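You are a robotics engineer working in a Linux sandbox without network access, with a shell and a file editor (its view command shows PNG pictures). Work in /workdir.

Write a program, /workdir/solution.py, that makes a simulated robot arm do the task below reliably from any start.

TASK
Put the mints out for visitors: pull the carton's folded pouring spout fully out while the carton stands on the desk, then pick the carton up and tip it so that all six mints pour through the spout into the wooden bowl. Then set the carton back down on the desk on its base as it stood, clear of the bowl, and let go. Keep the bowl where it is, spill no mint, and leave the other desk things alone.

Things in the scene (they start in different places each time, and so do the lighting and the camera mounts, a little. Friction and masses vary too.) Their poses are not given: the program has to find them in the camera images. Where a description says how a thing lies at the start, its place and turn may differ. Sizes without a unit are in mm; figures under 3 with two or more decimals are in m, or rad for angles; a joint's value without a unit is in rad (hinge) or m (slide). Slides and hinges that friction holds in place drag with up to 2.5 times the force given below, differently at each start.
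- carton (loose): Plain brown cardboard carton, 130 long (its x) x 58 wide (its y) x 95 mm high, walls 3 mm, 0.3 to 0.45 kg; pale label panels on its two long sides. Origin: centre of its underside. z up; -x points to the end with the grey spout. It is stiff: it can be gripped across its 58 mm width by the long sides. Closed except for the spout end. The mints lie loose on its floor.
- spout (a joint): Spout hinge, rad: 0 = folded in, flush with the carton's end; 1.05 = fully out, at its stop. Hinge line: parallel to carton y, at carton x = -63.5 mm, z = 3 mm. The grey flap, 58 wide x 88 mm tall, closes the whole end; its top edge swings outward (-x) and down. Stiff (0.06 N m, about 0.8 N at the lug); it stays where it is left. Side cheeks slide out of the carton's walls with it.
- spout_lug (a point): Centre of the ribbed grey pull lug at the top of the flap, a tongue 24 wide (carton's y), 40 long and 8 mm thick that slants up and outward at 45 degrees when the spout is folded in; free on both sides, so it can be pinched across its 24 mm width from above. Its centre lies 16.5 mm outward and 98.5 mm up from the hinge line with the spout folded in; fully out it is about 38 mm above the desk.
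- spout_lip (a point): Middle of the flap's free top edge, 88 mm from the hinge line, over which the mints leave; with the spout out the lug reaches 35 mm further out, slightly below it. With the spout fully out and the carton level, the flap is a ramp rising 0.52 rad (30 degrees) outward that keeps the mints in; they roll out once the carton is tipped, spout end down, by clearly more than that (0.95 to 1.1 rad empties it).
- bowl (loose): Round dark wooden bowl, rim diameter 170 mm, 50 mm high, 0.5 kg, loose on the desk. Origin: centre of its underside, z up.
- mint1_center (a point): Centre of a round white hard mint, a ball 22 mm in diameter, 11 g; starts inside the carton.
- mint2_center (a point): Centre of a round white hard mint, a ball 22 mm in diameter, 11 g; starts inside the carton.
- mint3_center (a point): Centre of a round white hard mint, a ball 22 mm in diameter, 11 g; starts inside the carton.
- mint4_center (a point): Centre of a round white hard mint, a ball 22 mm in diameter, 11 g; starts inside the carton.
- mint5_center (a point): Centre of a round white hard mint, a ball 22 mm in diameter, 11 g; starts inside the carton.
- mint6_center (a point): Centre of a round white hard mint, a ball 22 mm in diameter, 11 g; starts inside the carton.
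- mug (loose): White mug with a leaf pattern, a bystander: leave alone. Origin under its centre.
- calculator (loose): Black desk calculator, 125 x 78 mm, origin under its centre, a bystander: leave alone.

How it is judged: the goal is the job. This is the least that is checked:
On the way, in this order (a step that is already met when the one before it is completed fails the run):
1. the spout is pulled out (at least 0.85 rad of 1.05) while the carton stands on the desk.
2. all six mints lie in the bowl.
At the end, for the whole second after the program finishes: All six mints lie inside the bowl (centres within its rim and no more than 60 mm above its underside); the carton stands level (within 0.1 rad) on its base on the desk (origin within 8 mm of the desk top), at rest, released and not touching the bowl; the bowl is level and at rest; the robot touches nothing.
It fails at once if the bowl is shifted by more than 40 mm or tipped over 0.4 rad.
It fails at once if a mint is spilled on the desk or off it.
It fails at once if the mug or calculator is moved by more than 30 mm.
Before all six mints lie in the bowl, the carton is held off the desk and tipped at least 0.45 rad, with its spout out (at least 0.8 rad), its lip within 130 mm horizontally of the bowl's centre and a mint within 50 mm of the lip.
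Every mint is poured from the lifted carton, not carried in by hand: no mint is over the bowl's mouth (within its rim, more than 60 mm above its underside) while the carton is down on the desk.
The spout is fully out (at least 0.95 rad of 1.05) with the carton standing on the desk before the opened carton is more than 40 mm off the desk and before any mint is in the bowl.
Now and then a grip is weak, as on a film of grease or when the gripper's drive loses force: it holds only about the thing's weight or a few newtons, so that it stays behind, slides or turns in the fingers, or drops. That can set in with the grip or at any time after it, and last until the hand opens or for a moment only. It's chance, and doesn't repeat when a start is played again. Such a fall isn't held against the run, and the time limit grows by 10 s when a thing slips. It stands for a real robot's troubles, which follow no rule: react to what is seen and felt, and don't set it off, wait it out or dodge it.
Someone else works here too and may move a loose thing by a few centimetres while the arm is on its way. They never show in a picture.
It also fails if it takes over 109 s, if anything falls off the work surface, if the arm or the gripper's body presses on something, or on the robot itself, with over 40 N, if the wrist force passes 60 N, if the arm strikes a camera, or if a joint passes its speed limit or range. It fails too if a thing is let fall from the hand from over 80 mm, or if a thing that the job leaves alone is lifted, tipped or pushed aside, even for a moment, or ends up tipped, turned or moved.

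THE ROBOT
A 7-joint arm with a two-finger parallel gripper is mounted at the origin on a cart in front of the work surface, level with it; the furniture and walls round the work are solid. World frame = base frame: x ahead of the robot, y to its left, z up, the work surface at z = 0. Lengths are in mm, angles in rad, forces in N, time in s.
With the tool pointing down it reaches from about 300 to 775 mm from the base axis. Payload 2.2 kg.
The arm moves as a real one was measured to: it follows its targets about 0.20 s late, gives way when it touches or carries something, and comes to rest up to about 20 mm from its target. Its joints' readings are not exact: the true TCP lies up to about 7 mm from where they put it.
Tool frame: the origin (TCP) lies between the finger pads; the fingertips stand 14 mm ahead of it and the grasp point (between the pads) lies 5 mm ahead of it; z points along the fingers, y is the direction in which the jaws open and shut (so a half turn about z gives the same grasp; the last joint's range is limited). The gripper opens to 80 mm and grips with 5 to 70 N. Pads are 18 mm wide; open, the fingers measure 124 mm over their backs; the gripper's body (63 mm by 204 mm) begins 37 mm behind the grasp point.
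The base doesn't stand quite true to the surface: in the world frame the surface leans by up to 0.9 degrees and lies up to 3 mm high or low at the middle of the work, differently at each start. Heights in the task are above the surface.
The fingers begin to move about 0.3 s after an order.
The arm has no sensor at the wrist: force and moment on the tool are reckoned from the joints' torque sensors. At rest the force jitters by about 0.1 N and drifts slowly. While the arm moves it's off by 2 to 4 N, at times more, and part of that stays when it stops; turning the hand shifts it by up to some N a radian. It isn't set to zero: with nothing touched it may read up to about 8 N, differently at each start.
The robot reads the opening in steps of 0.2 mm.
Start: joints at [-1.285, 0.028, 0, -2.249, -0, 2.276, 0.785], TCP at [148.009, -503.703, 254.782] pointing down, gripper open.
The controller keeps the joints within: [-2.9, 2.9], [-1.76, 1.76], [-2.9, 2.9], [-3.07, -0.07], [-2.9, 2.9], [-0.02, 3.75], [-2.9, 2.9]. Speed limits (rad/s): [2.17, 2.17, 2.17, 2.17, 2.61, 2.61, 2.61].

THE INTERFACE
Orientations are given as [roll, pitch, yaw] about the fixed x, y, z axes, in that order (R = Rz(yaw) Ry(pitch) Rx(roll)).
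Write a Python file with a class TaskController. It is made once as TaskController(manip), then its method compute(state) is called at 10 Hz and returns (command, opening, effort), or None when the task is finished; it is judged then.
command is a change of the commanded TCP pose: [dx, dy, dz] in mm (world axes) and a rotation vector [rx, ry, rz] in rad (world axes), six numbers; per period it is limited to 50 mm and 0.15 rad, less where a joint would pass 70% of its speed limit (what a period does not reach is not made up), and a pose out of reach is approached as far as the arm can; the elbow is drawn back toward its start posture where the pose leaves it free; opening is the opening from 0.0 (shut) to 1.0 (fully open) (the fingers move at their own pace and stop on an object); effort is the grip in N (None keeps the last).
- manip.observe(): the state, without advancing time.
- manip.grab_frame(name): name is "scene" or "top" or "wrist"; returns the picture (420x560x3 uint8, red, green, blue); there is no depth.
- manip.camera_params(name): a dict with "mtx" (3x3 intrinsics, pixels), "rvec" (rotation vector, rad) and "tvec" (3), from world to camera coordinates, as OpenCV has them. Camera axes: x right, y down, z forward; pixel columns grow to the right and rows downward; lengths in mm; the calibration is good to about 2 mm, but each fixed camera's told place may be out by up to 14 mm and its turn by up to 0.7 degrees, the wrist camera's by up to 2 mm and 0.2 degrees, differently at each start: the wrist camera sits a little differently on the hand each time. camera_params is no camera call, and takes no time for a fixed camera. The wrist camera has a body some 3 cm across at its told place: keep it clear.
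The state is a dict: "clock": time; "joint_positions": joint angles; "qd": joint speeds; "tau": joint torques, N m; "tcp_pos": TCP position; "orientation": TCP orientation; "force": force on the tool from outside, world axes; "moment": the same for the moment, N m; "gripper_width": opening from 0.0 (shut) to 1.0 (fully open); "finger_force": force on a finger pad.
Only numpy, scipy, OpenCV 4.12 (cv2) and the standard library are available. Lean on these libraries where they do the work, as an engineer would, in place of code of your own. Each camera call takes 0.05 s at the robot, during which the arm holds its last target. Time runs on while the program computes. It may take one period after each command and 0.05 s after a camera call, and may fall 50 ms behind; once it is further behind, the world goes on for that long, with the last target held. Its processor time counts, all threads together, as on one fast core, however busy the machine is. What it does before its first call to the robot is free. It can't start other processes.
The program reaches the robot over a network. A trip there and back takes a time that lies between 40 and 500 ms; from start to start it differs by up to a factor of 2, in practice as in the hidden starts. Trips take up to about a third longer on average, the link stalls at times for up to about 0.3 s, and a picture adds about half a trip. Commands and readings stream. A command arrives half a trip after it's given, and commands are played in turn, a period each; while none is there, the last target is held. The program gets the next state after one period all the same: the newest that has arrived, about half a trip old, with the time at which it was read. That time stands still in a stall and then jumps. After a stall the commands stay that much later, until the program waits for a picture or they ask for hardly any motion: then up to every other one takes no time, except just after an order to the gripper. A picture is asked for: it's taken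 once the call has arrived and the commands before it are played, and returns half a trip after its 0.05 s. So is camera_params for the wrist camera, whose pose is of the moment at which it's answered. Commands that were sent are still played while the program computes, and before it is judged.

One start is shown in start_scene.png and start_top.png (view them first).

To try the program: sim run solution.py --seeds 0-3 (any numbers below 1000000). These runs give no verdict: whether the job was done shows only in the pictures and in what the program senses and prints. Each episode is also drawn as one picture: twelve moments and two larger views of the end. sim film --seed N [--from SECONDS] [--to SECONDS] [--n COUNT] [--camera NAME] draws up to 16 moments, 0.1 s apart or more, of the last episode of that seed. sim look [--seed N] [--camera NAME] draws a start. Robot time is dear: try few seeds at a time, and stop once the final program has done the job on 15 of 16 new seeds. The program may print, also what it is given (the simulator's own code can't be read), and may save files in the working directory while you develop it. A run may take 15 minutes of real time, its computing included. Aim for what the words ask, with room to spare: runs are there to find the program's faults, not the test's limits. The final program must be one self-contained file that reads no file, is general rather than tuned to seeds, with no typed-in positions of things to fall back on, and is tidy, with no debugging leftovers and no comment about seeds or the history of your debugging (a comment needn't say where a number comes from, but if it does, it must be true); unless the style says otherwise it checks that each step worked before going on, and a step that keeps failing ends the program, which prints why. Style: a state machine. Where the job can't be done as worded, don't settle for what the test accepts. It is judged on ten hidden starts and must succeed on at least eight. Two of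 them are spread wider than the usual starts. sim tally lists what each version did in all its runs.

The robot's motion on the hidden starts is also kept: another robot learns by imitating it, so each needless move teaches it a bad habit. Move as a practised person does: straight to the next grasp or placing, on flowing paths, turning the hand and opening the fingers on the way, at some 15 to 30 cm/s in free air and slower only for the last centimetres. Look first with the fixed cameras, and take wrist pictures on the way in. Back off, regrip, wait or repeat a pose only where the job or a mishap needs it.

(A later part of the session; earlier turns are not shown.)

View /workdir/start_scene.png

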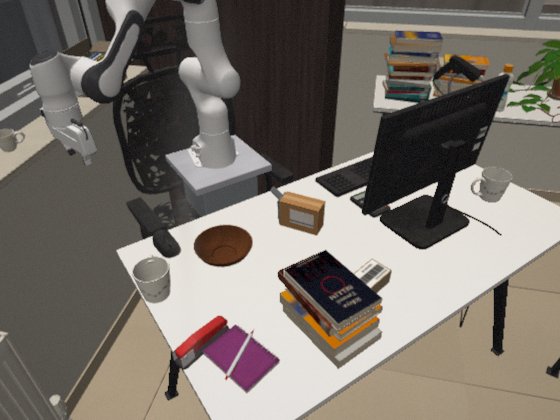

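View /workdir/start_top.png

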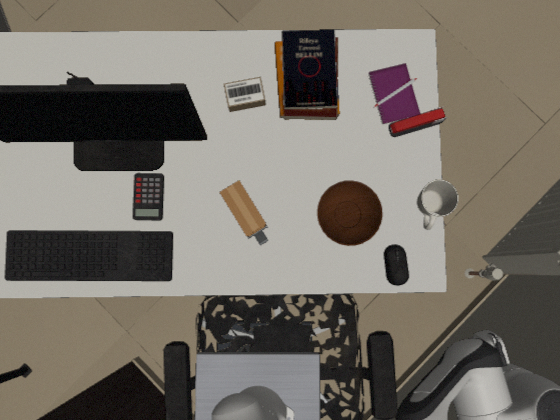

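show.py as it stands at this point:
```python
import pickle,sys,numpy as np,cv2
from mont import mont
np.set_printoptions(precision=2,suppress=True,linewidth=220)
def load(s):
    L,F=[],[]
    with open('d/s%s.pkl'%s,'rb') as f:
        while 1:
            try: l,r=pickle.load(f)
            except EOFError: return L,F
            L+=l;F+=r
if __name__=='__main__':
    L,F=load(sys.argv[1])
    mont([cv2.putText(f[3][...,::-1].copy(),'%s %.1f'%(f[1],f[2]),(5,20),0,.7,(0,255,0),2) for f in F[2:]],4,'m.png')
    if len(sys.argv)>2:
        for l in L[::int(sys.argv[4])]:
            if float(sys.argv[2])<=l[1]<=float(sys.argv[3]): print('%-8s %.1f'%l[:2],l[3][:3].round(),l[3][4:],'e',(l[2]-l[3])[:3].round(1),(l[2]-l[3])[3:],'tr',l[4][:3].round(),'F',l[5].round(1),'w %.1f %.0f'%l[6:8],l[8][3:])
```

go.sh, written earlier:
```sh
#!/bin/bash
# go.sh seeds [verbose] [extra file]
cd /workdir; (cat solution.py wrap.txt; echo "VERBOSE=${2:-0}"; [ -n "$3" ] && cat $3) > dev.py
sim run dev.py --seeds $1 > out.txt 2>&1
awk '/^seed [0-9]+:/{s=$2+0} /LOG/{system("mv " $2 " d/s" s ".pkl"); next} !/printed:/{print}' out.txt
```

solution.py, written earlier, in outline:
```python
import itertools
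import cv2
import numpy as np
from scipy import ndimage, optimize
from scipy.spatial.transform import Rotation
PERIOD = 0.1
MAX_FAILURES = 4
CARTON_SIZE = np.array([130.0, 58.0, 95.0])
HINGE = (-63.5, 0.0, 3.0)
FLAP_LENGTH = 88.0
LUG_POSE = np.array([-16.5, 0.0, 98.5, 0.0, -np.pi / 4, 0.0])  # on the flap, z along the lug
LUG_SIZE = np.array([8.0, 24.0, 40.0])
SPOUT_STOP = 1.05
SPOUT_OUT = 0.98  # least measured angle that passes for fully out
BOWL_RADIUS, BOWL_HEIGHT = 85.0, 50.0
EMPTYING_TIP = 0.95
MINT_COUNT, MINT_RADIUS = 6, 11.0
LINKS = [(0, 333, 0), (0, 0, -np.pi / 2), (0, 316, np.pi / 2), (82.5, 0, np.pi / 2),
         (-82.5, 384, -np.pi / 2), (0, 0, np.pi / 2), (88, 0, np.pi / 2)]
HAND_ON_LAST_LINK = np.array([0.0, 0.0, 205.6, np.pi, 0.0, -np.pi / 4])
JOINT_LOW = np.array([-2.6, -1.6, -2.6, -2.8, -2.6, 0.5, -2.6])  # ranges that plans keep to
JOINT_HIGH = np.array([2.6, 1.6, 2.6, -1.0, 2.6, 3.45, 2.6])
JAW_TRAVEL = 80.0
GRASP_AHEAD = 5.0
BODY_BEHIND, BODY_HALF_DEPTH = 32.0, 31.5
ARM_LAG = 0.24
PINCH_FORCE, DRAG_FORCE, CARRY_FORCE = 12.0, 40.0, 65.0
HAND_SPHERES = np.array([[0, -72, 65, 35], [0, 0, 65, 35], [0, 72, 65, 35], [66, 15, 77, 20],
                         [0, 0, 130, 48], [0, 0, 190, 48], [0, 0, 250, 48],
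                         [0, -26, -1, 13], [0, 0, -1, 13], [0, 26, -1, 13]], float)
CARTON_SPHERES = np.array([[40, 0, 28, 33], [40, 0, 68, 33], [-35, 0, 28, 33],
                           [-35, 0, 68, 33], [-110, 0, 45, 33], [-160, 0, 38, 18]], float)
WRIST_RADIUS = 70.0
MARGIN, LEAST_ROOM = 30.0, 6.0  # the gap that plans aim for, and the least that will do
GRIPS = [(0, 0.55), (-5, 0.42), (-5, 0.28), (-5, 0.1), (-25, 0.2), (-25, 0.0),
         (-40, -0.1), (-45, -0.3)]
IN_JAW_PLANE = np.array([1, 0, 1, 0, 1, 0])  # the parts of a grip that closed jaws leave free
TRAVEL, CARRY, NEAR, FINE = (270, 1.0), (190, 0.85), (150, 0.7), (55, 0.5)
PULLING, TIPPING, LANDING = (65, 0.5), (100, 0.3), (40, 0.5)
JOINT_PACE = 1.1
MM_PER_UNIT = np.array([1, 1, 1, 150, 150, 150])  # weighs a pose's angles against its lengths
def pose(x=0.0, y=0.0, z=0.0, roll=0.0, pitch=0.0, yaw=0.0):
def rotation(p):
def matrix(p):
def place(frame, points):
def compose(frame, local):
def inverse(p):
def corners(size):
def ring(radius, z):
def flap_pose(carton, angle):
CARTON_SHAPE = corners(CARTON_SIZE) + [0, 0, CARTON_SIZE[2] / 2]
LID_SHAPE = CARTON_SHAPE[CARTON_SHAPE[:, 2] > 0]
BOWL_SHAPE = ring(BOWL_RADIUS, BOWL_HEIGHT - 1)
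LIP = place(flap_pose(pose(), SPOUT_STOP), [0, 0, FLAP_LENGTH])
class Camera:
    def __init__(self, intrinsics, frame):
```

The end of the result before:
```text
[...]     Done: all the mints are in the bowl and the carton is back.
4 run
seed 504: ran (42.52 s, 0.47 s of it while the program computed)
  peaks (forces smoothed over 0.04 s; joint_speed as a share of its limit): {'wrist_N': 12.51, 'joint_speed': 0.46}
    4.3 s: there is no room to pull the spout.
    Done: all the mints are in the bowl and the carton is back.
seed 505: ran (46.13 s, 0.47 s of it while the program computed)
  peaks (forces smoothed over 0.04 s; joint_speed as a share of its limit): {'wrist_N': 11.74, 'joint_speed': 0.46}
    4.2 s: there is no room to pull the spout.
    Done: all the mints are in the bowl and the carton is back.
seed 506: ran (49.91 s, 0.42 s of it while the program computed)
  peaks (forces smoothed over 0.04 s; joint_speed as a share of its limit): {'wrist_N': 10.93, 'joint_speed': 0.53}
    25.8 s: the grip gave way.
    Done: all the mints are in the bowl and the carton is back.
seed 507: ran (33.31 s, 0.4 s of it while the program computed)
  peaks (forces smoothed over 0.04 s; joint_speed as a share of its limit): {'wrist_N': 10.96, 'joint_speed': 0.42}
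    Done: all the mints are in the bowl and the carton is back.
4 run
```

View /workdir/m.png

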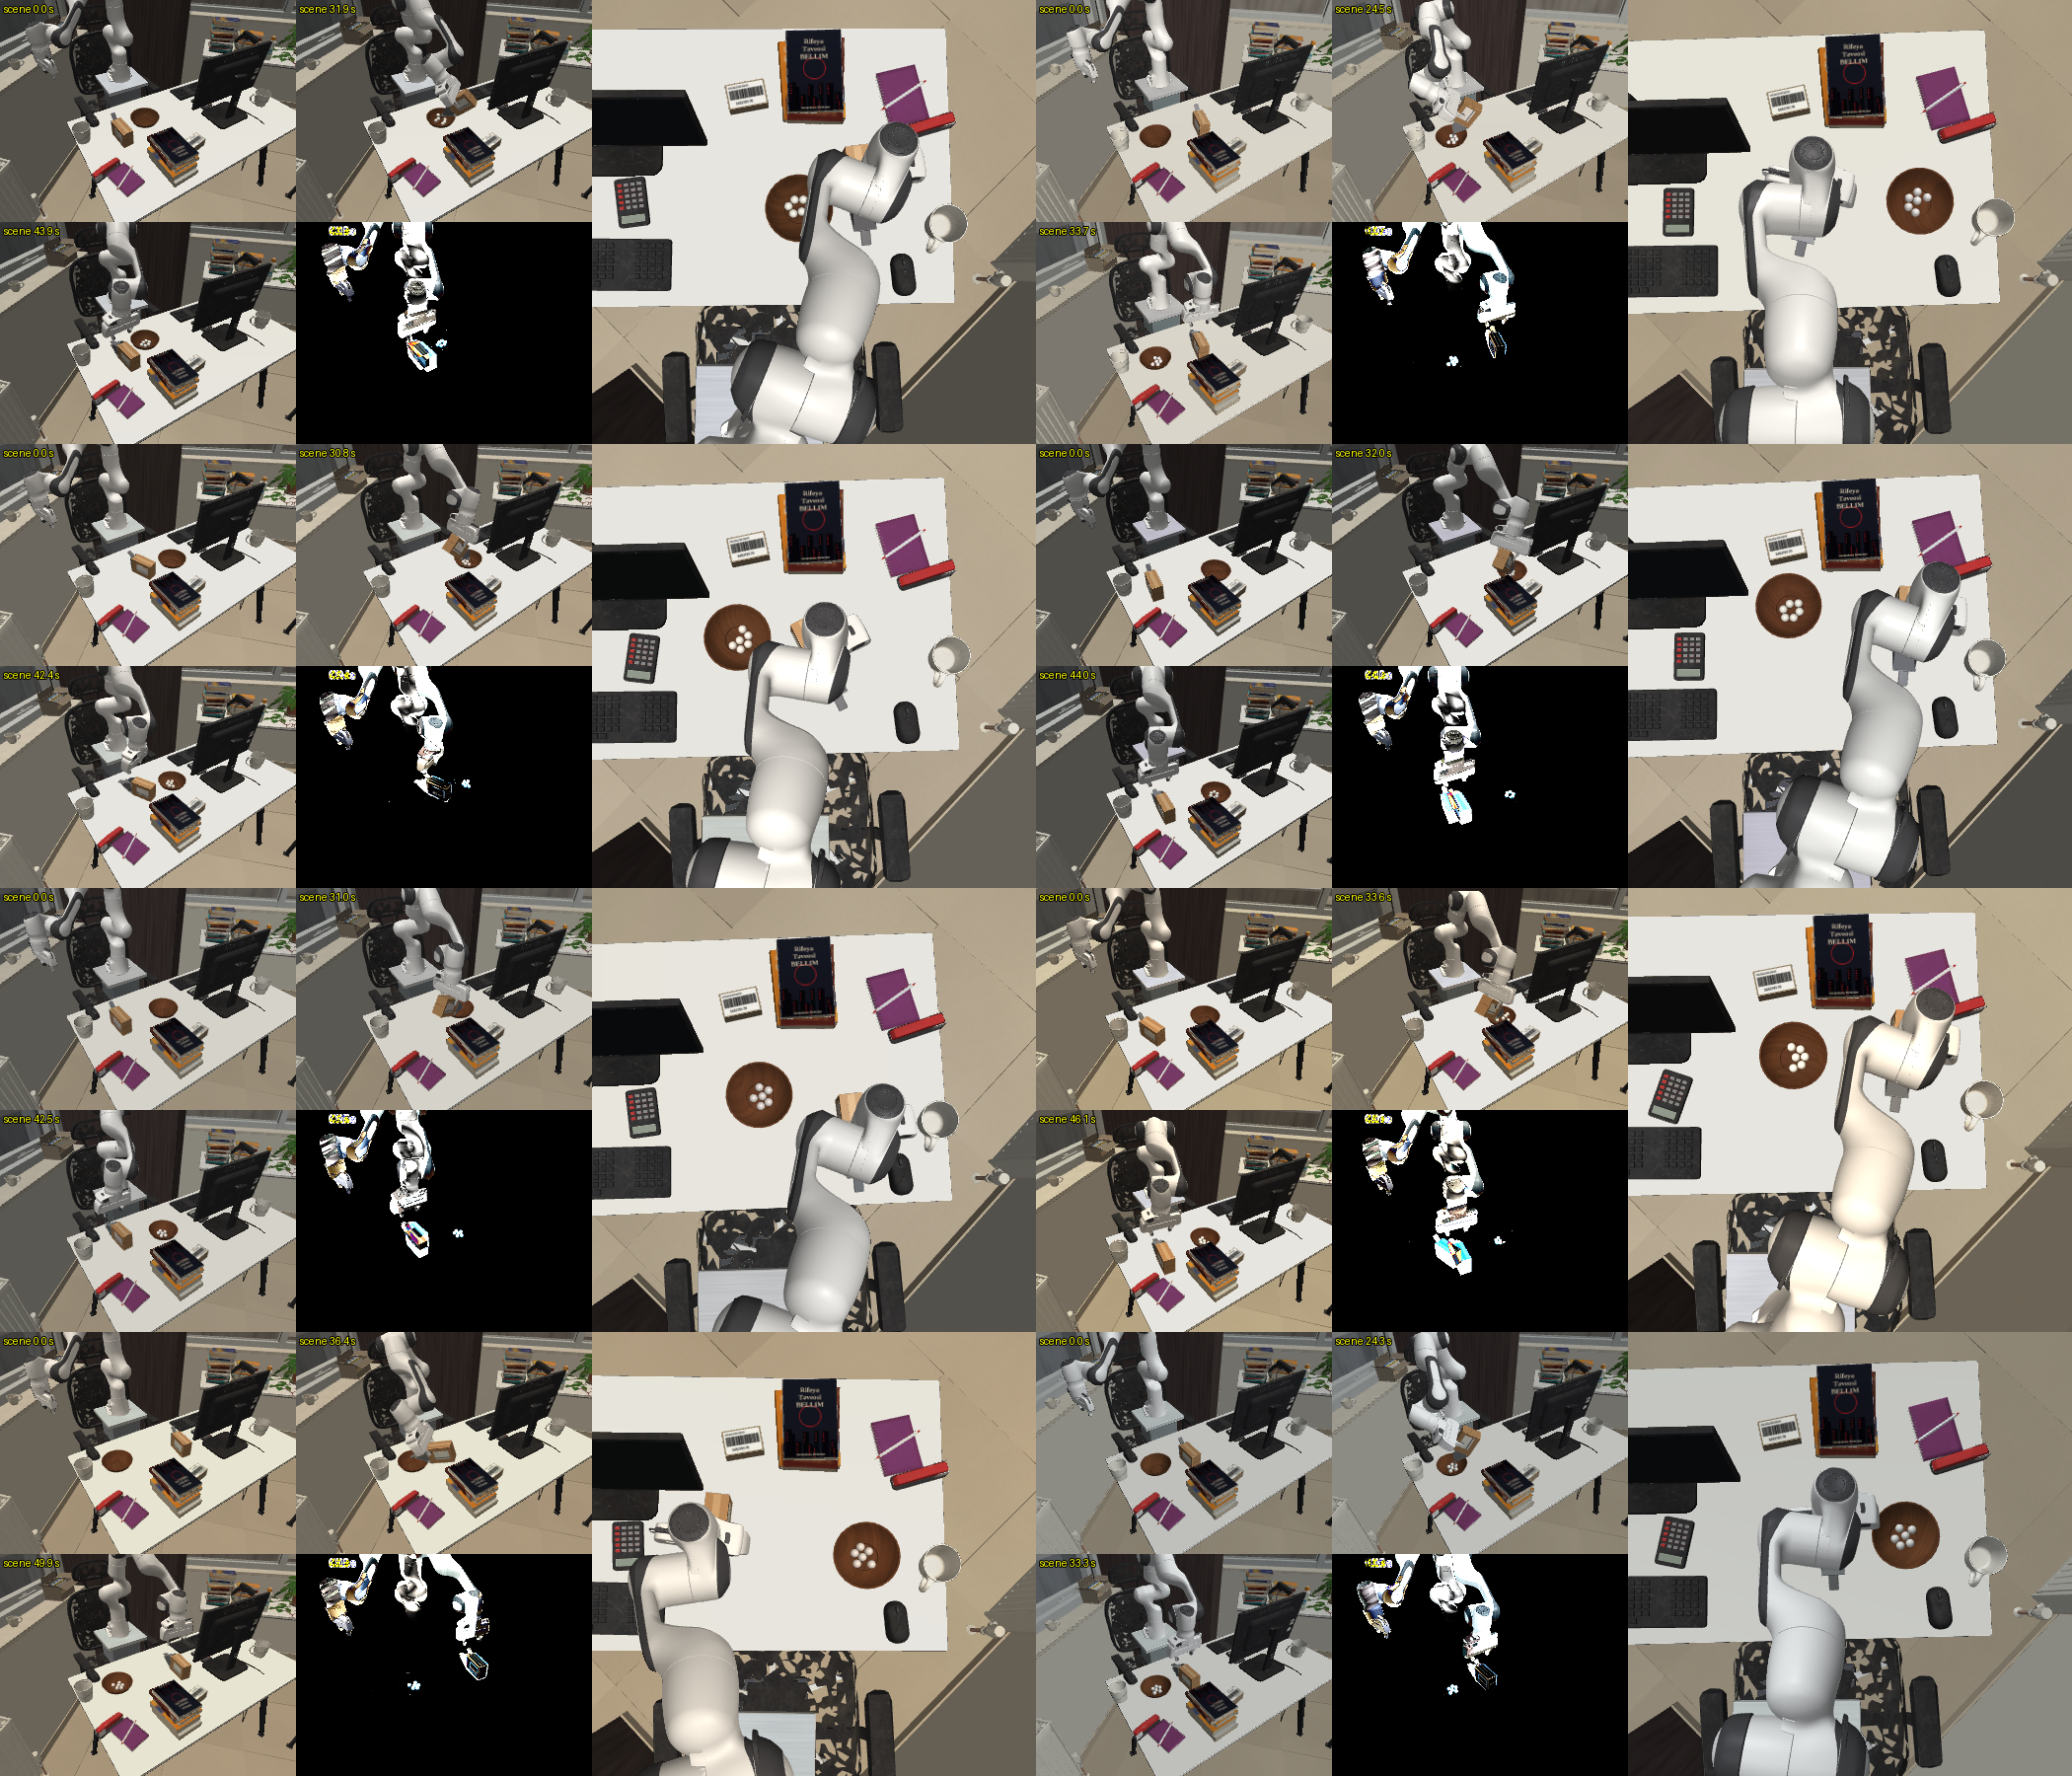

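```bash
cd /workdir && sim film --seed 502 --from 6 --to 9.5 --n 8 --camera wrist; sim film --seed 506 --from 16.5 --to 25 --n 8 --camera wrist; for s in 500 503 504 505; do sim film --seed $s --from 0 --to 0.1 --n 1 --camera top; done; ls -t pics | head -6; python3 - <<'EOF'
import cv2,glob,numpy as np
g=lambda s:cv2.imread(sorted(glob.glob(f'pics/part_*_{s}.png'))[-1])
w=lambda a,W:cv2.resize(a,(W,a.shape[0]*W//a.shape[1]))
print(g(500).shape)
c=lambda a:a[int(a.shape[0]*.25):int(a.shape[0]*.8),int(a.shape[1]*.42):int(a.shape[1]*.85)]
cv2.imwrite('m.png',np.vstack([np.hstack([w(g(502),1000),w(g(506),1000)]),np.hstack([w(c(g(s)),500) for s in (500,503,504,505)])]))
EOF
cat t4.py
```

View /workdir/m.png

```text
picture: /workdir/pics/part_3_502.png
picture: /workdir/pics/part_4_506.png
picture: /workdir/pics/part_5_500.png
picture: /workdir/pics/part_6_503.png
picture: /workdir/pics/part_7_504.png
picture: /workdir/pics/part_8_505.png
part_8_505.png
part_7_504.png
part_6_503.png
part_5_500.png
part_4_506.png
part_3_502.png
(450, 1200, 3)
from solution import *
from show import load
import pickle,time
L,F=load(3); top,sc=[View(f[3],Camera(f[4],f[5])) for f in F[:2]]
c,b=find_carton(top),find_bowl(top); sc.camera.shift((b-fit_bowl(sc,b)[0])[:3])
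lug = place(compose(flap_pose(c, 0.1), LUG_POSE), corners(LUG_SIZE + 10))
cl=Clutter([top,sc],[place(c,CARTON_SHAPE),lug,place(b,BOWL_SHAPE)]); cl.shift([4.4,6.7,0])
h=((cl.field<0)*np.arange(1,cl.field.shape[2]+1)).max(2)[::-1,::-1]
cv2.imwrite('m.png',cv2.resize(cv2.applyColorMap((h*5.8).astype('u1'),cv2.COLORMAP_JET),None,fx=8,fy=8,interpolation=0))
B={'mon':([695,125,120],[760,700,450]),'book':([770,-210,0],[1000,-55,150]),'mug':([492,-495,0],[578,-405,110]),'box':([795,-15,0],[880,90,55]),'stap':([725,-480,0],[800,-345,45]),'mouse':([335,-385,0],[435,-325,35])}
def gap(fr,sp):
    c=sp[:,:3]@fr[...,:3,:3].swapaxes(-1,-2)+fr[...,None,:3,3]
    return min((int((np.linalg.norm(c-c.clip(*v),axis=-1)-sp[:,3]).min()),k) for k,v in B.items())
def go(q,r):
    Q=[]
    for f in between(np.array(r)[None]): q=solve_joints(q[None],f)[0][0];Q.append(q)
    return np.array(Q),gap(between(np.array(r)[None]),HAND_SPHERES)
for s,(c,b) in pickle.load(open('d/lay.pkl','rb')).items():
    q,h=L[0][8],L[0][2]
    v=plan_viewpoint(c,[h],q,cl.distance); Q,g0=go(q,[h,v]); q=Q[-1]
    T=TaskController.__new__(TaskController); T.bowl=b; T.clutter=cl; D=T.distance_with_bowl; a,g=room(c,PULL_ROUTES,D),room(c,GRIP_ROUTES,D)
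    if min(a,g)<6: print("ROOM",s,int(a),int(g),plan_room(c,PULL_ROUTES if a<g else GRIP_ROUTES,D)-c)
    r=plan_pull(c,.05,v,q,T.distance_with_bowl); Q1,g1=go(q,[v]+list(r))
    t=time.process_time();g,y=plan_pour(c,b,v,q,cl.distance);t=time.process_time()-t
    P=np.vstack([c,lifted(c),pour_route(b,*y)]); Q,g2=go(q,np.vstack([v,compose(P,g)])); g3=gap(between(P[None]),CARTON_SPHERES)
    print(s,c[:2].round(),'%.2f'%c[5],b[:2].round(),'vp %.2f pull %.2f %.2f q4 %.2f| grip %d %.2f yaw %.2f %.1f'%(v[4],r[0][4],r[-1][4],Q1[:,3].min(),g[0],g[4],*y),'q4 %.1f q5 %.1f q6 %.1f q7 %.1f'%(Q[:,3].max(),abs(Q[:,4]).max(),Q[:,5].max(),abs(Q[:,6]).max()),[(i,x) for i,x in enumerate((g0,g1,g2,g3)) if x[0]<25])
print(t)
```

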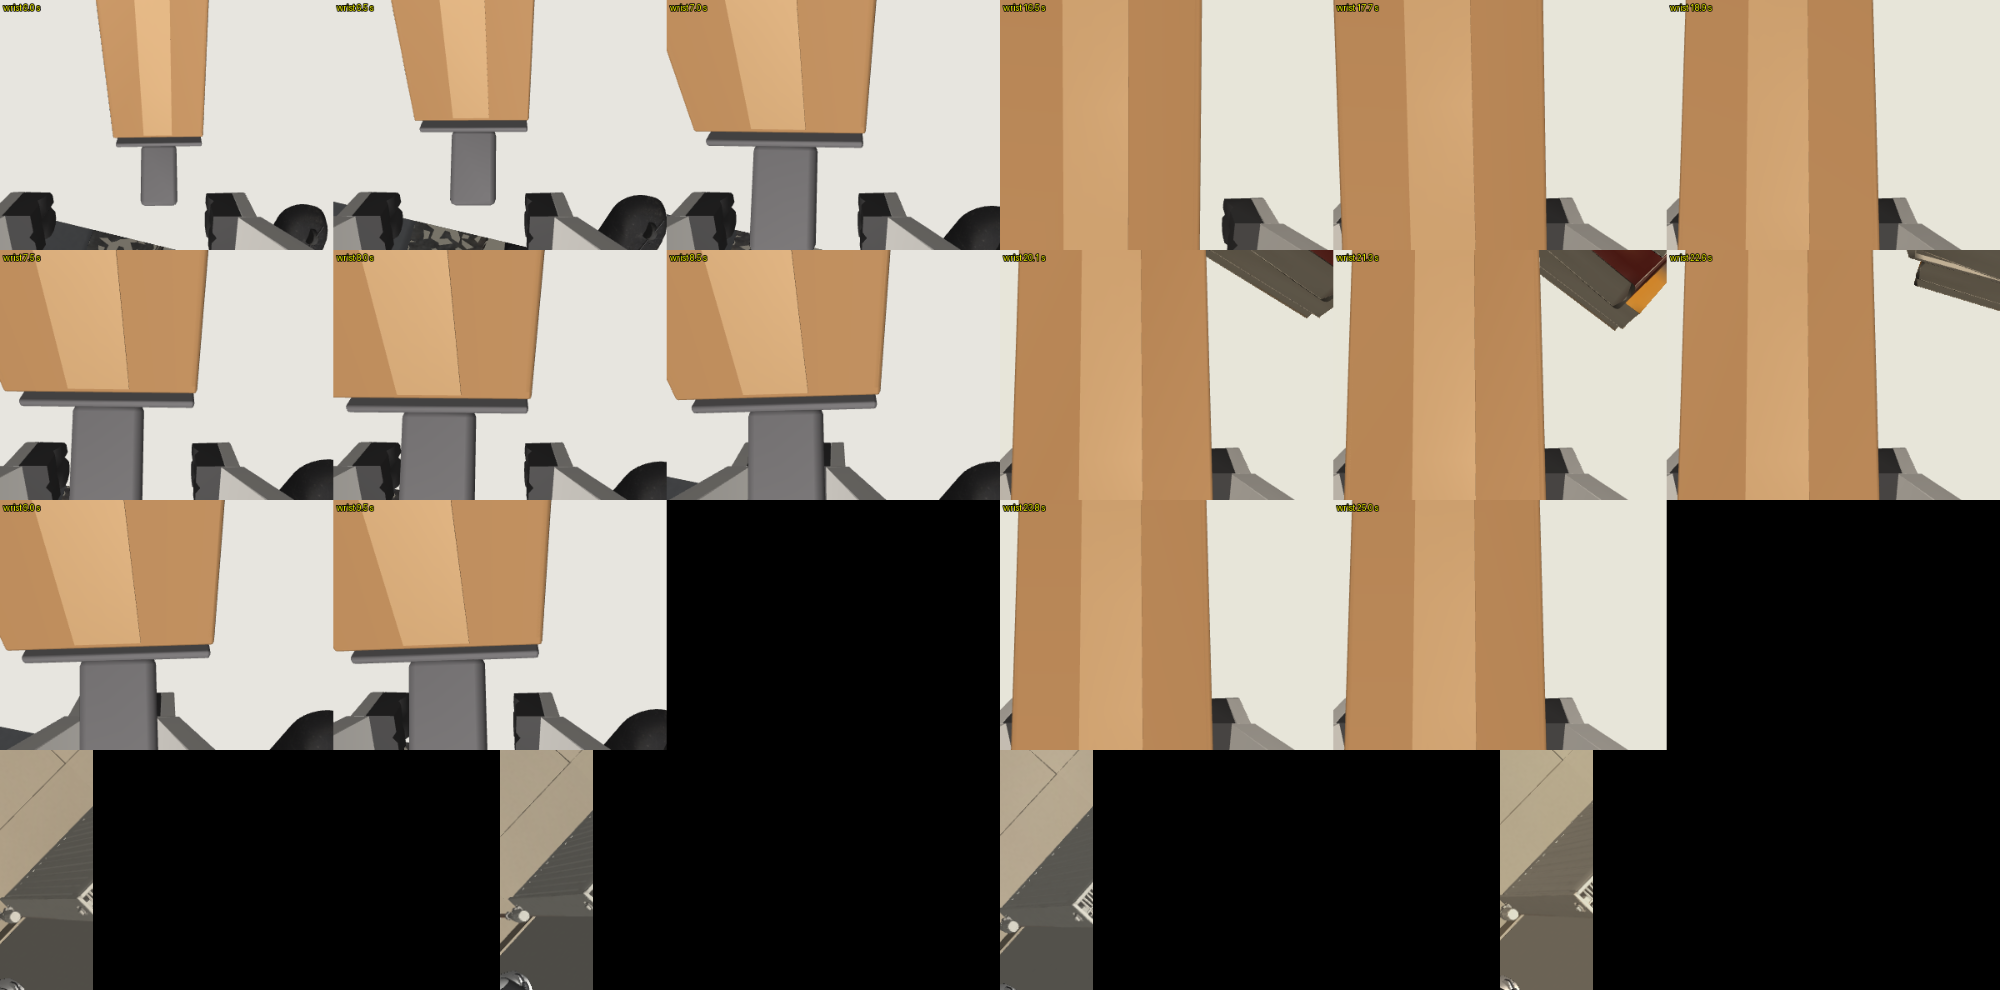

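```bash
cd /workdir && cat > inj3.txt <<'EOF'
def INJECT(s,r):
    if s.name in('pinch','grasp'):
        D=s.distance_with_bowl
        print('ROOM',gaps(D, matrix(s.carton) @ PULL_ROUTES, HAND_SPHERES).min(1), room(s.carton,GRIP_ROUTES,D)); return None
    return r
EOF
./go.sh 500,502,503,504,505 0 inj3.txt | grep -v -e drawn -e peaks; cat > t15.py <<'EOF'
from solution import *
from show import load
import sys
R=[]
for s in '500 503 504 505 211 301 302 400'.split():
    L,F=load(s); f=F[0]; cam=Camera(f[4],f[5]); v=View(f[3],cam); c=find_carton(v)
    o=cv2.resize(f[3],None,fx=2.5,fy=2.5)
    h=matrix(c)@PULL_ROUTES[1,-1]
    for box in (corners(np.array([20,80,1]))+[0,0,-10],corners(np.array([63,204,1]))+[0,0,32]):
        p=cam.project(box@h[:3,:3].T+h[:3,3])*2.5; cv2.polylines(o,[hull(p).astype(np.int32)],1,(255,0,0),1)
    cv2.putText(o,s,(920,480),0,1,(0,160,0),2); R.append(o[450:950,900:1400])
print(h[:3,3])
L,F=load('502'); n,st,t,im,K,fr,hand,c,b,g=[f for f in F if f[0]=='wrist'][0]
v=View(im,Camera(K,fr)); c=fit_carton(v,c,STANDING)[0]; a=measure_spout(v,c); o=im.copy()
cv2.polylines(o,[hull(v.camera.project(place(compose(flap_pose(c,a),LUG_POSE),corners(LUG_SIZE)))).astype(np.int32)],1,(255,0,0),1)
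cv2.imwrite('m.png',np.hstack([np.vstack([np.hstack(R[:4]),np.hstack(R[4:])]),cv2.resize(o[:,150:400],(595,1000))])[...,::-1])
EOF
python3 t15.py
```

View /workdir/m.png

```text
seed 500: ran (5.82 s, 0.28 s of it while the program computed)
    4.2 s: there is no room to pull the spout.
      4.2 inspect  w 79.9 carton [ 603.   -269.55    2.21   -0.02   -0.01    0.1 ] spout 0.080
    ROOM [ -8.34 -17.43 -23.59 -31.31 -31.31 -31.31 -27.93] 37.32519418756027
seed 502: ran (6.58 s, 0.23 s of it while the program computed)
      5.0 inspect  w 79.9 carton [ 575.42 -123.94   -2.9    -0.01   -0.      0.38] spout 0.125
    ROOM [65.51 60.36 56.82 52.03 52.03 52.03 43.59] 98.04465359672133
seed 503: ran (5.32 s, 0.32 s of it while the program computed)
    3.8 s: there is no room to pull the spout.
      3.8 inspect  w 79.9 carton [ 606.92 -318.34    2.23   -0.01   -0.01   -0.12] spout 0.065
    ROOM [-24.49 -22.81 -22.57 -22.57 -22.14 -22.14 -21.48] -16.37943452160656
seed 504: ran (5.82 s, 0.26 s of it while the program computed)
    4.2 s: there is no room to pull the spout.
      4.2 inspect  w 79.9 carton [ 562.16 -267.19    3.05   -0.01   -0.01    0.09] spout 0.075
    ROOM [-25.75 -20.36 -16.4  -11.72 -11.72 -11.72  -6.2 ] 18.163325788779872
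seed 505: ran (5.85 s, 0.33 s of it while the program computed)
    4.2 s: there is no room to pull the spout.
      4.2 inspect  w 79.9 carton [ 618.67 -322.67    3.79    0.     -0.01    0.35] spout 0.050
    ROOM [-40.03 -40.12 -36.31 -36.31 -39.12 -40.36 -26.61] -0.4935952464725517
5 run
[ 355.7  -308.82   34.09]
```

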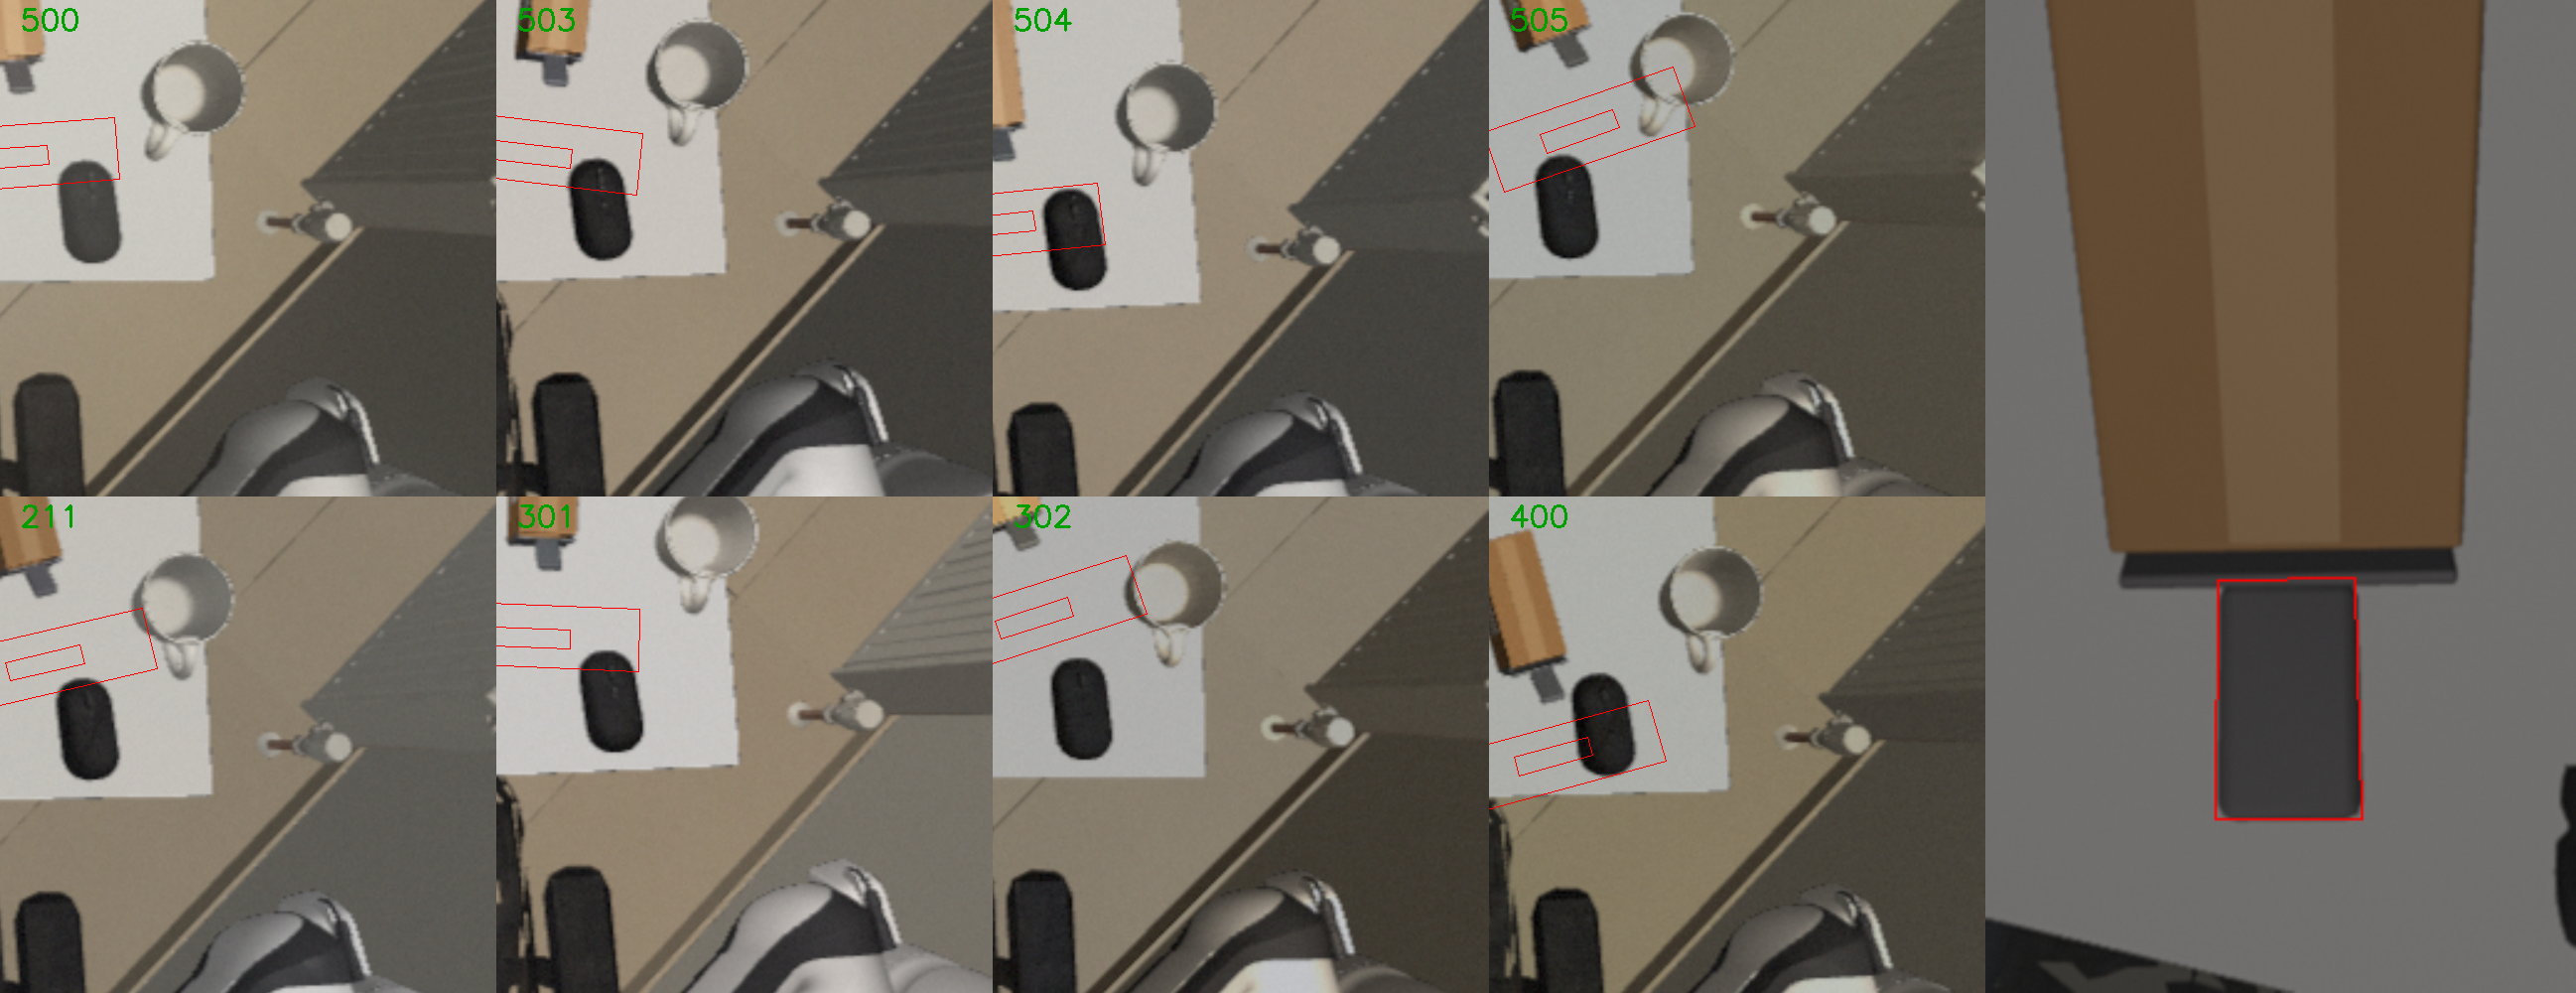

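```bash
cd /workdir && cat > t16.py <<'EOF'
from solution import *
from show import load
import sys
R=[]
for s in sys.argv[1:]:
    L,F=load(s); top,sc=[View(f[3],Camera(f[4],f[5].copy())) for f in F[:2]]
    c,b=find_carton(top),find_bowl(top); sc.camera.shift((b-fit_bowl(sc,b)[0])[:3])
    lug = place(compose(flap_pose(c, 0.1), LUG_POSE), corners(LUG_SIZE + 10)); ig=[place(c,CARTON_SHAPE),lug,place(b,BOWL_SHAPE)]
    cl=Clutter([top,sc],ig)
    h=((cl.field<0)*np.arange(1,cl.field.shape[2]+1)).max(2)
    print(s,'mouse',h[2:14,12:23].max()*12,'mug',h[15:25,4:14].max()*12, sc.camera.frame[:3,3].round(), top.camera.frame[:3,3].round())
    o=F[1][3].copy(); m=cl.silhouettes(sc,ig)>0; o[m]=o[m]*.5+[127,0,0]
    R.append(np.vstack([o[...,::-1],cv2.resize(cv2.applyColorMap((h[::-1,::-1]*9).astype('u1'),cv2.COLORMAP_JET),(560,315),interpolation=0)]))
cv2.imwrite('m.png',np.hstack(R[:4]))
EOF
python3 t16.py 500 504 301 3 0 1 2 100 101 102 103 104 503 505 400 402 302 211; cat > inj3.txt <<'EOF'
def INJECT(s,r):
    return None if s.name=='pull' or s.failures else r
EOF
./go.sh 502 1 inj3.txt | tail -9; python3 - <<'EOF'
from show import load
import numpy as np
np.set_printoptions(precision=2,suppress=True,linewidth=200)
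L,F=load(502)
for l in L[-32:]: print(l[0],round(l[1],2),l[3][:3],(l[2]-l[3]),l[4][:3],l[5],round(l[6],1),round(l[7],1))
EOF
```

View /workdir/m.png

```text
500 mouse 108 mug 180 [1416. -591.  893.] [ 402.  -23. 1410.]
504 mouse 120 mug 192 [1366. -611.  858.] [ 372.  -67. 1437.]
301 mouse 96 mug 204 [1391. -630.  842.] [ 392.  -74. 1417.]
3 mouse 84 mug 192 [1366. -607.  877.] [ 378.  -72. 1414.]
0 mouse 84 mug 204 [1417. -643.  861.] [ 402.  -59. 1401.]
1 mouse 120 mug 192 [1397. -579.  847.] [ 409.  -54. 1388.]
2 mouse 84 mug 192 [1397. -634.  859.] [ 381.  -81. 1424.]
100 mouse 96 mug 204 [1401. -634.  888.] [ 377.  -62. 1405.]
101 mouse 96 mug 192 [1379. -596.  898.] [ 350.  -41. 1416.]
102 mouse 84 mug 192 [1406. -616.  874.] [ 404.  -77. 1417.]
103 mouse 96 mug 204 [1356. -558.  870.] [ 369.  -71. 1403.]
104 mouse 132 mug 204 [1366. -584.  867.] [ 378.  -87. 1379.]
503 mouse 120 mug 192 [1367. -612.  903.] [ 357.  -61. 1416.]
505 mouse 120 mug 192 [1437. -603.  879.] [ 399.  -50. 1398.]
400 mouse 84 mug 192 [1414. -618.  877.] [ 377.  -62. 1430.]
402 mouse 132 mug 180 [1382. -566.  902.] [ 361.  -33. 1419.]
302 mouse 96 mug 192 [1389. -610.  875.] [ 375.  -85. 1412.]
211 mouse 132 mug 192 [1380. -592.  875.] [ 382.  -70. 1414.]
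         fit 4 436 [ 653.07 -164.66    0.      0.      0.      0.37] d [ 76.24 -48.4    0.     0.     0.  ] 0.39
         fit 8 465 [ 575.42 -123.91   -2.88   -0.01   -0.      0.38] d [-1.41 -7.66 -2.88 -0.    0.02] 1.00
         fit 8 436 [ 575.23 -113.06    0.      0.      0.      0.24] d [-0.19 10.86  0.    0.   -0.14] 0.82
         fit 4 436 [ 652.84 -164.6     0.      0.      0.      0.37] d [ 77.42 -40.69   0.     0.    -0.01] 0.39
      5.1 inspect  w 79.9 carton [ 575.42 -123.91   -2.88   -0.01   -0.      0.38] spout 0.125
         fit 8 465 [ 574.41 -121.5    -2.9    -0.01   -0.      0.38] d [-1.01  2.41 -0.02  0.    0.  ] 1.00
      8.2 pinch    w 23.2 pitch 0.25 0.0
seed 502 drawn, picture: /workdir/pics/film_87_502.png
1 run
inspect 3.29 [ 474.46 -184.87  193.96] [-115.68 -108.43   22.91    0.01   -0.04   -0.53] [1.28 2.17 0.26] [ 1.53 -2.74  2.33] 79.9 0.0
inspect 3.4 [ 492.13 -167.81  190.85] [-115.96 -103.36   22.99    0.01   -0.04   -0.51] [1.44 2.19 0.2 ] [ 1.43 -2.73  0.2 ] 79.9 0.0
inspect 3.49 [ 506.76 -153.68  188.28] [-115.75  -99.28   22.58    0.01   -0.04   -0.5 ] [1.61 2.19 0.14] [ 1.18 -3.13  0.56] 79.9 0.0
inspect 3.59 [ 517.01 -143.77  186.47] [-108.8   -90.31   21.39    0.     -0.04   -0.46] [1.77 2.18 0.07] [ 0.58 -2.35  0.66] 79.9 0.0
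inspect 3.69 [ 522.71 -138.26  185.47] [-96.31 -77.66  19.45   0.    -0.04  -0.4 ] [ 1.96  2.18 -0.01] [ 0.84 -1.85  1.78] 79.9 0.0
inspect 3.8 [ 524.93 -136.12  185.08] [-78.22 -60.43  16.38  -0.    -0.03  -0.32] [ 2.19  2.2  -0.11] [ 1.1  -1.88  0.29] 79.9 0.0
inspect 3.89 [ 525.38 -135.69  185.  ] [-61.42 -44.72  13.27  -0.    -0.03  -0.25] [ 2.48  2.23 -0.23] [ 1.22 -2.06  0.65] 79.9 0.0
pinch 5.07 [ 525.08 -135.87  184.57] [-2.53  3.18 -0.75  0.   -0.02 -0.  ] [ 2.76  1.93 -0.11] [ 0.33 -3.41  0.02] 79.9 0.0
pinch 5.25 [ 523.76 -136.65  182.7 ] [-1.21  3.99  1.13  0.   -0.02 -0.01] [ 3.02  1.61 -0.03] [ 0.36 -3.2  -0.29] 79.9 0.0
pinch 5.35 [ 520.71 -138.47  178.34] [ 1.85  5.8   5.49  0.   -0.03 -0.01] [3.27 1.29 0.04] [ 0.26 -3.23 -0.24] 79.9 0.0
pinch 5.44 [ 515.62 -141.5   171.07] [ 6.93  8.84 12.75  0.   -0.05 -0.01] [3.52 0.96 0.11] [-0.02 -3.46 -0.19] 79.9 0.0
pinch 5.55 [ 508.85 -145.53  161.3 ] [13.7  12.86 22.52  0.   -0.06 -0.01] [3.75 0.64 0.16] [ 0.2  -2.91 -0.21] 79.9 0.0
pinch 5.6 [ 501.49 -149.91  150.2 ] [21.01 17.14 33.6   0.   -0.08 -0.02] [3.99 0.33 0.22] [-0.03 -3.27 -0.21] 79.9 0.0
pinch 5.6 [ 495.   -153.78  139.26] [27.5  21.   44.54  0.   -0.1  -0.02] [3.99 0.33 0.22] [-0.03 -3.27 -0.21] 79.9 0.0
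pinch 5.85 [ 490.31 -156.58  129.49] [30.6  21.75 52.4   0.   -0.1  -0.02] [4.1  0.18 0.18] [ 3.31 -2.27 -0.02] 74.6 0.0
pinch 5.94 [ 487.59 -158.19  121.26] [31.65 21.37 57.72  0.   -0.1  -0.02] [4.1  0.06 0.05] [ 1.95 -2.84 -0.01] 65.9 0.0
pinch 6.04 [ 486.47 -158.86  114.76] [30.84 19.7  59.78  0.   -0.09 -0.02] [ 3.94 -0.09 -0.22] [ 0.76 -2.23 -0.22] 56.3 0.0
pinch 6.13 [ 486.23 -159.    110.  ] [29.71 18.4  61.18  0.   -0.09 -0.02] [ 3.56 -0.35 -0.77] [ 1.19 -1.62  1.07] 51.0 0.0
pinch 6.24 [ 486.23 -159.    106.83] [26.72 15.01 59.05  0.   -0.07 -0.02] [ 2.88 -0.75 -1.45] [ 1.9  -1.57 -0.49] 50.0 0.0
pinch 6.34 [ 486.23 -159.    105.03] [20.86 10.67 52.55  0.   -0.05 -0.01] [ 2.06 -1.16 -2.26] [ 2.24 -1.83  1.12] 50.0 0.0
pinch 6.44 [ 486.23 -159.    104.29] [13.44  6.33 42.95  0.01 -0.03 -0.01] [ 1.3  -1.49 -3.21] [ 1.99 -2.35  1.17] 50.0 0.0
pinch 6.54 [ 486.23 -159.    104.14] [ 7.1   2.75 32.78  0.01 -0.01 -0.  ] [ 0.77 -1.68 -4.29] [ 2.93 -2.33 -0.09] 50.0 0.0
pinch 6.64 [ 486.23 -159.    104.14] [ 3.24  0.4  23.5   0.01  0.    0.  ] [ 0.48 -1.7  -5.46] [ 2.05 -2.64 -0.53] 50.0 0.0
pinch 6.74 [ 486.23 -159.    104.14] [ 1.24 -0.73 15.75  0.02  0.01  0.  ] [ 0.36 -1.63 -6.54] [ 1.65 -1.95 -0.66] 50.0 0.0
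pinch 6.84 [ 486.23 -159.    104.14] [ 0.38 -1.1   9.68  0.02  0.01  0.01] [ 0.32 -1.52 -7.3 ] [ 2.03 -2.48  0.41] 50.0 0.0
pinch 6.95 [ 486.23 -159.    104.14] [-0.16 -1.21  4.85  0.02  0.02  0.01] [ 0.34 -1.4  -7.73] [ 2.64 -2.92 -0.5 ] 50.0 0.0
pinch 7.04 [ 486.23 -159.    104.14] [-0.57 -1.4   2.02  0.02  0.02  0.01] [ 0.34 -1.4  -7.73] [ 2.17 -1.64  0.03] 50.0 0.0
pinch 7.81 [ 486.23 -159.    104.14] [-1.72 -2.8  -4.97  0.    0.02  0.01] [ 0.34 -1.4  -7.73] [ 1.38 -1.58  0.53] 49.7 0.0
pinch 7.91 [ 486.23 -159.    104.14] [-1.65 -2.76 -4.97  0.    0.02  0.01] [ 0.34 -1.4  -7.73] [ 1.63 -1.69  0.4 ] 43.2 0.0
pinch 8.01 [ 486.23 -159.    104.14] [-1.64 -2.81 -4.97 -0.    0.02  0.01] [ 0.34 -1.4  -7.73] [ 1.71 -1.82  0.19] 33.6 0.0
pinch 8.11 [ 486.23 -159.    104.14] [-1.85 -2.67 -5.12  0.    0.02  0.01] [ 0.34 -1.4  -7.73] [ 1.1  -1.38  1.48] 23.7 2.6
pull 8.21 [ 486.04 -159.05  104.  ] [-1.67 -2.61 -5.    0.    0.02  0.01] [ 0.53 -1.14 -7.22] [ 1.44 -1.8   2.09] 23.2 12.0
```

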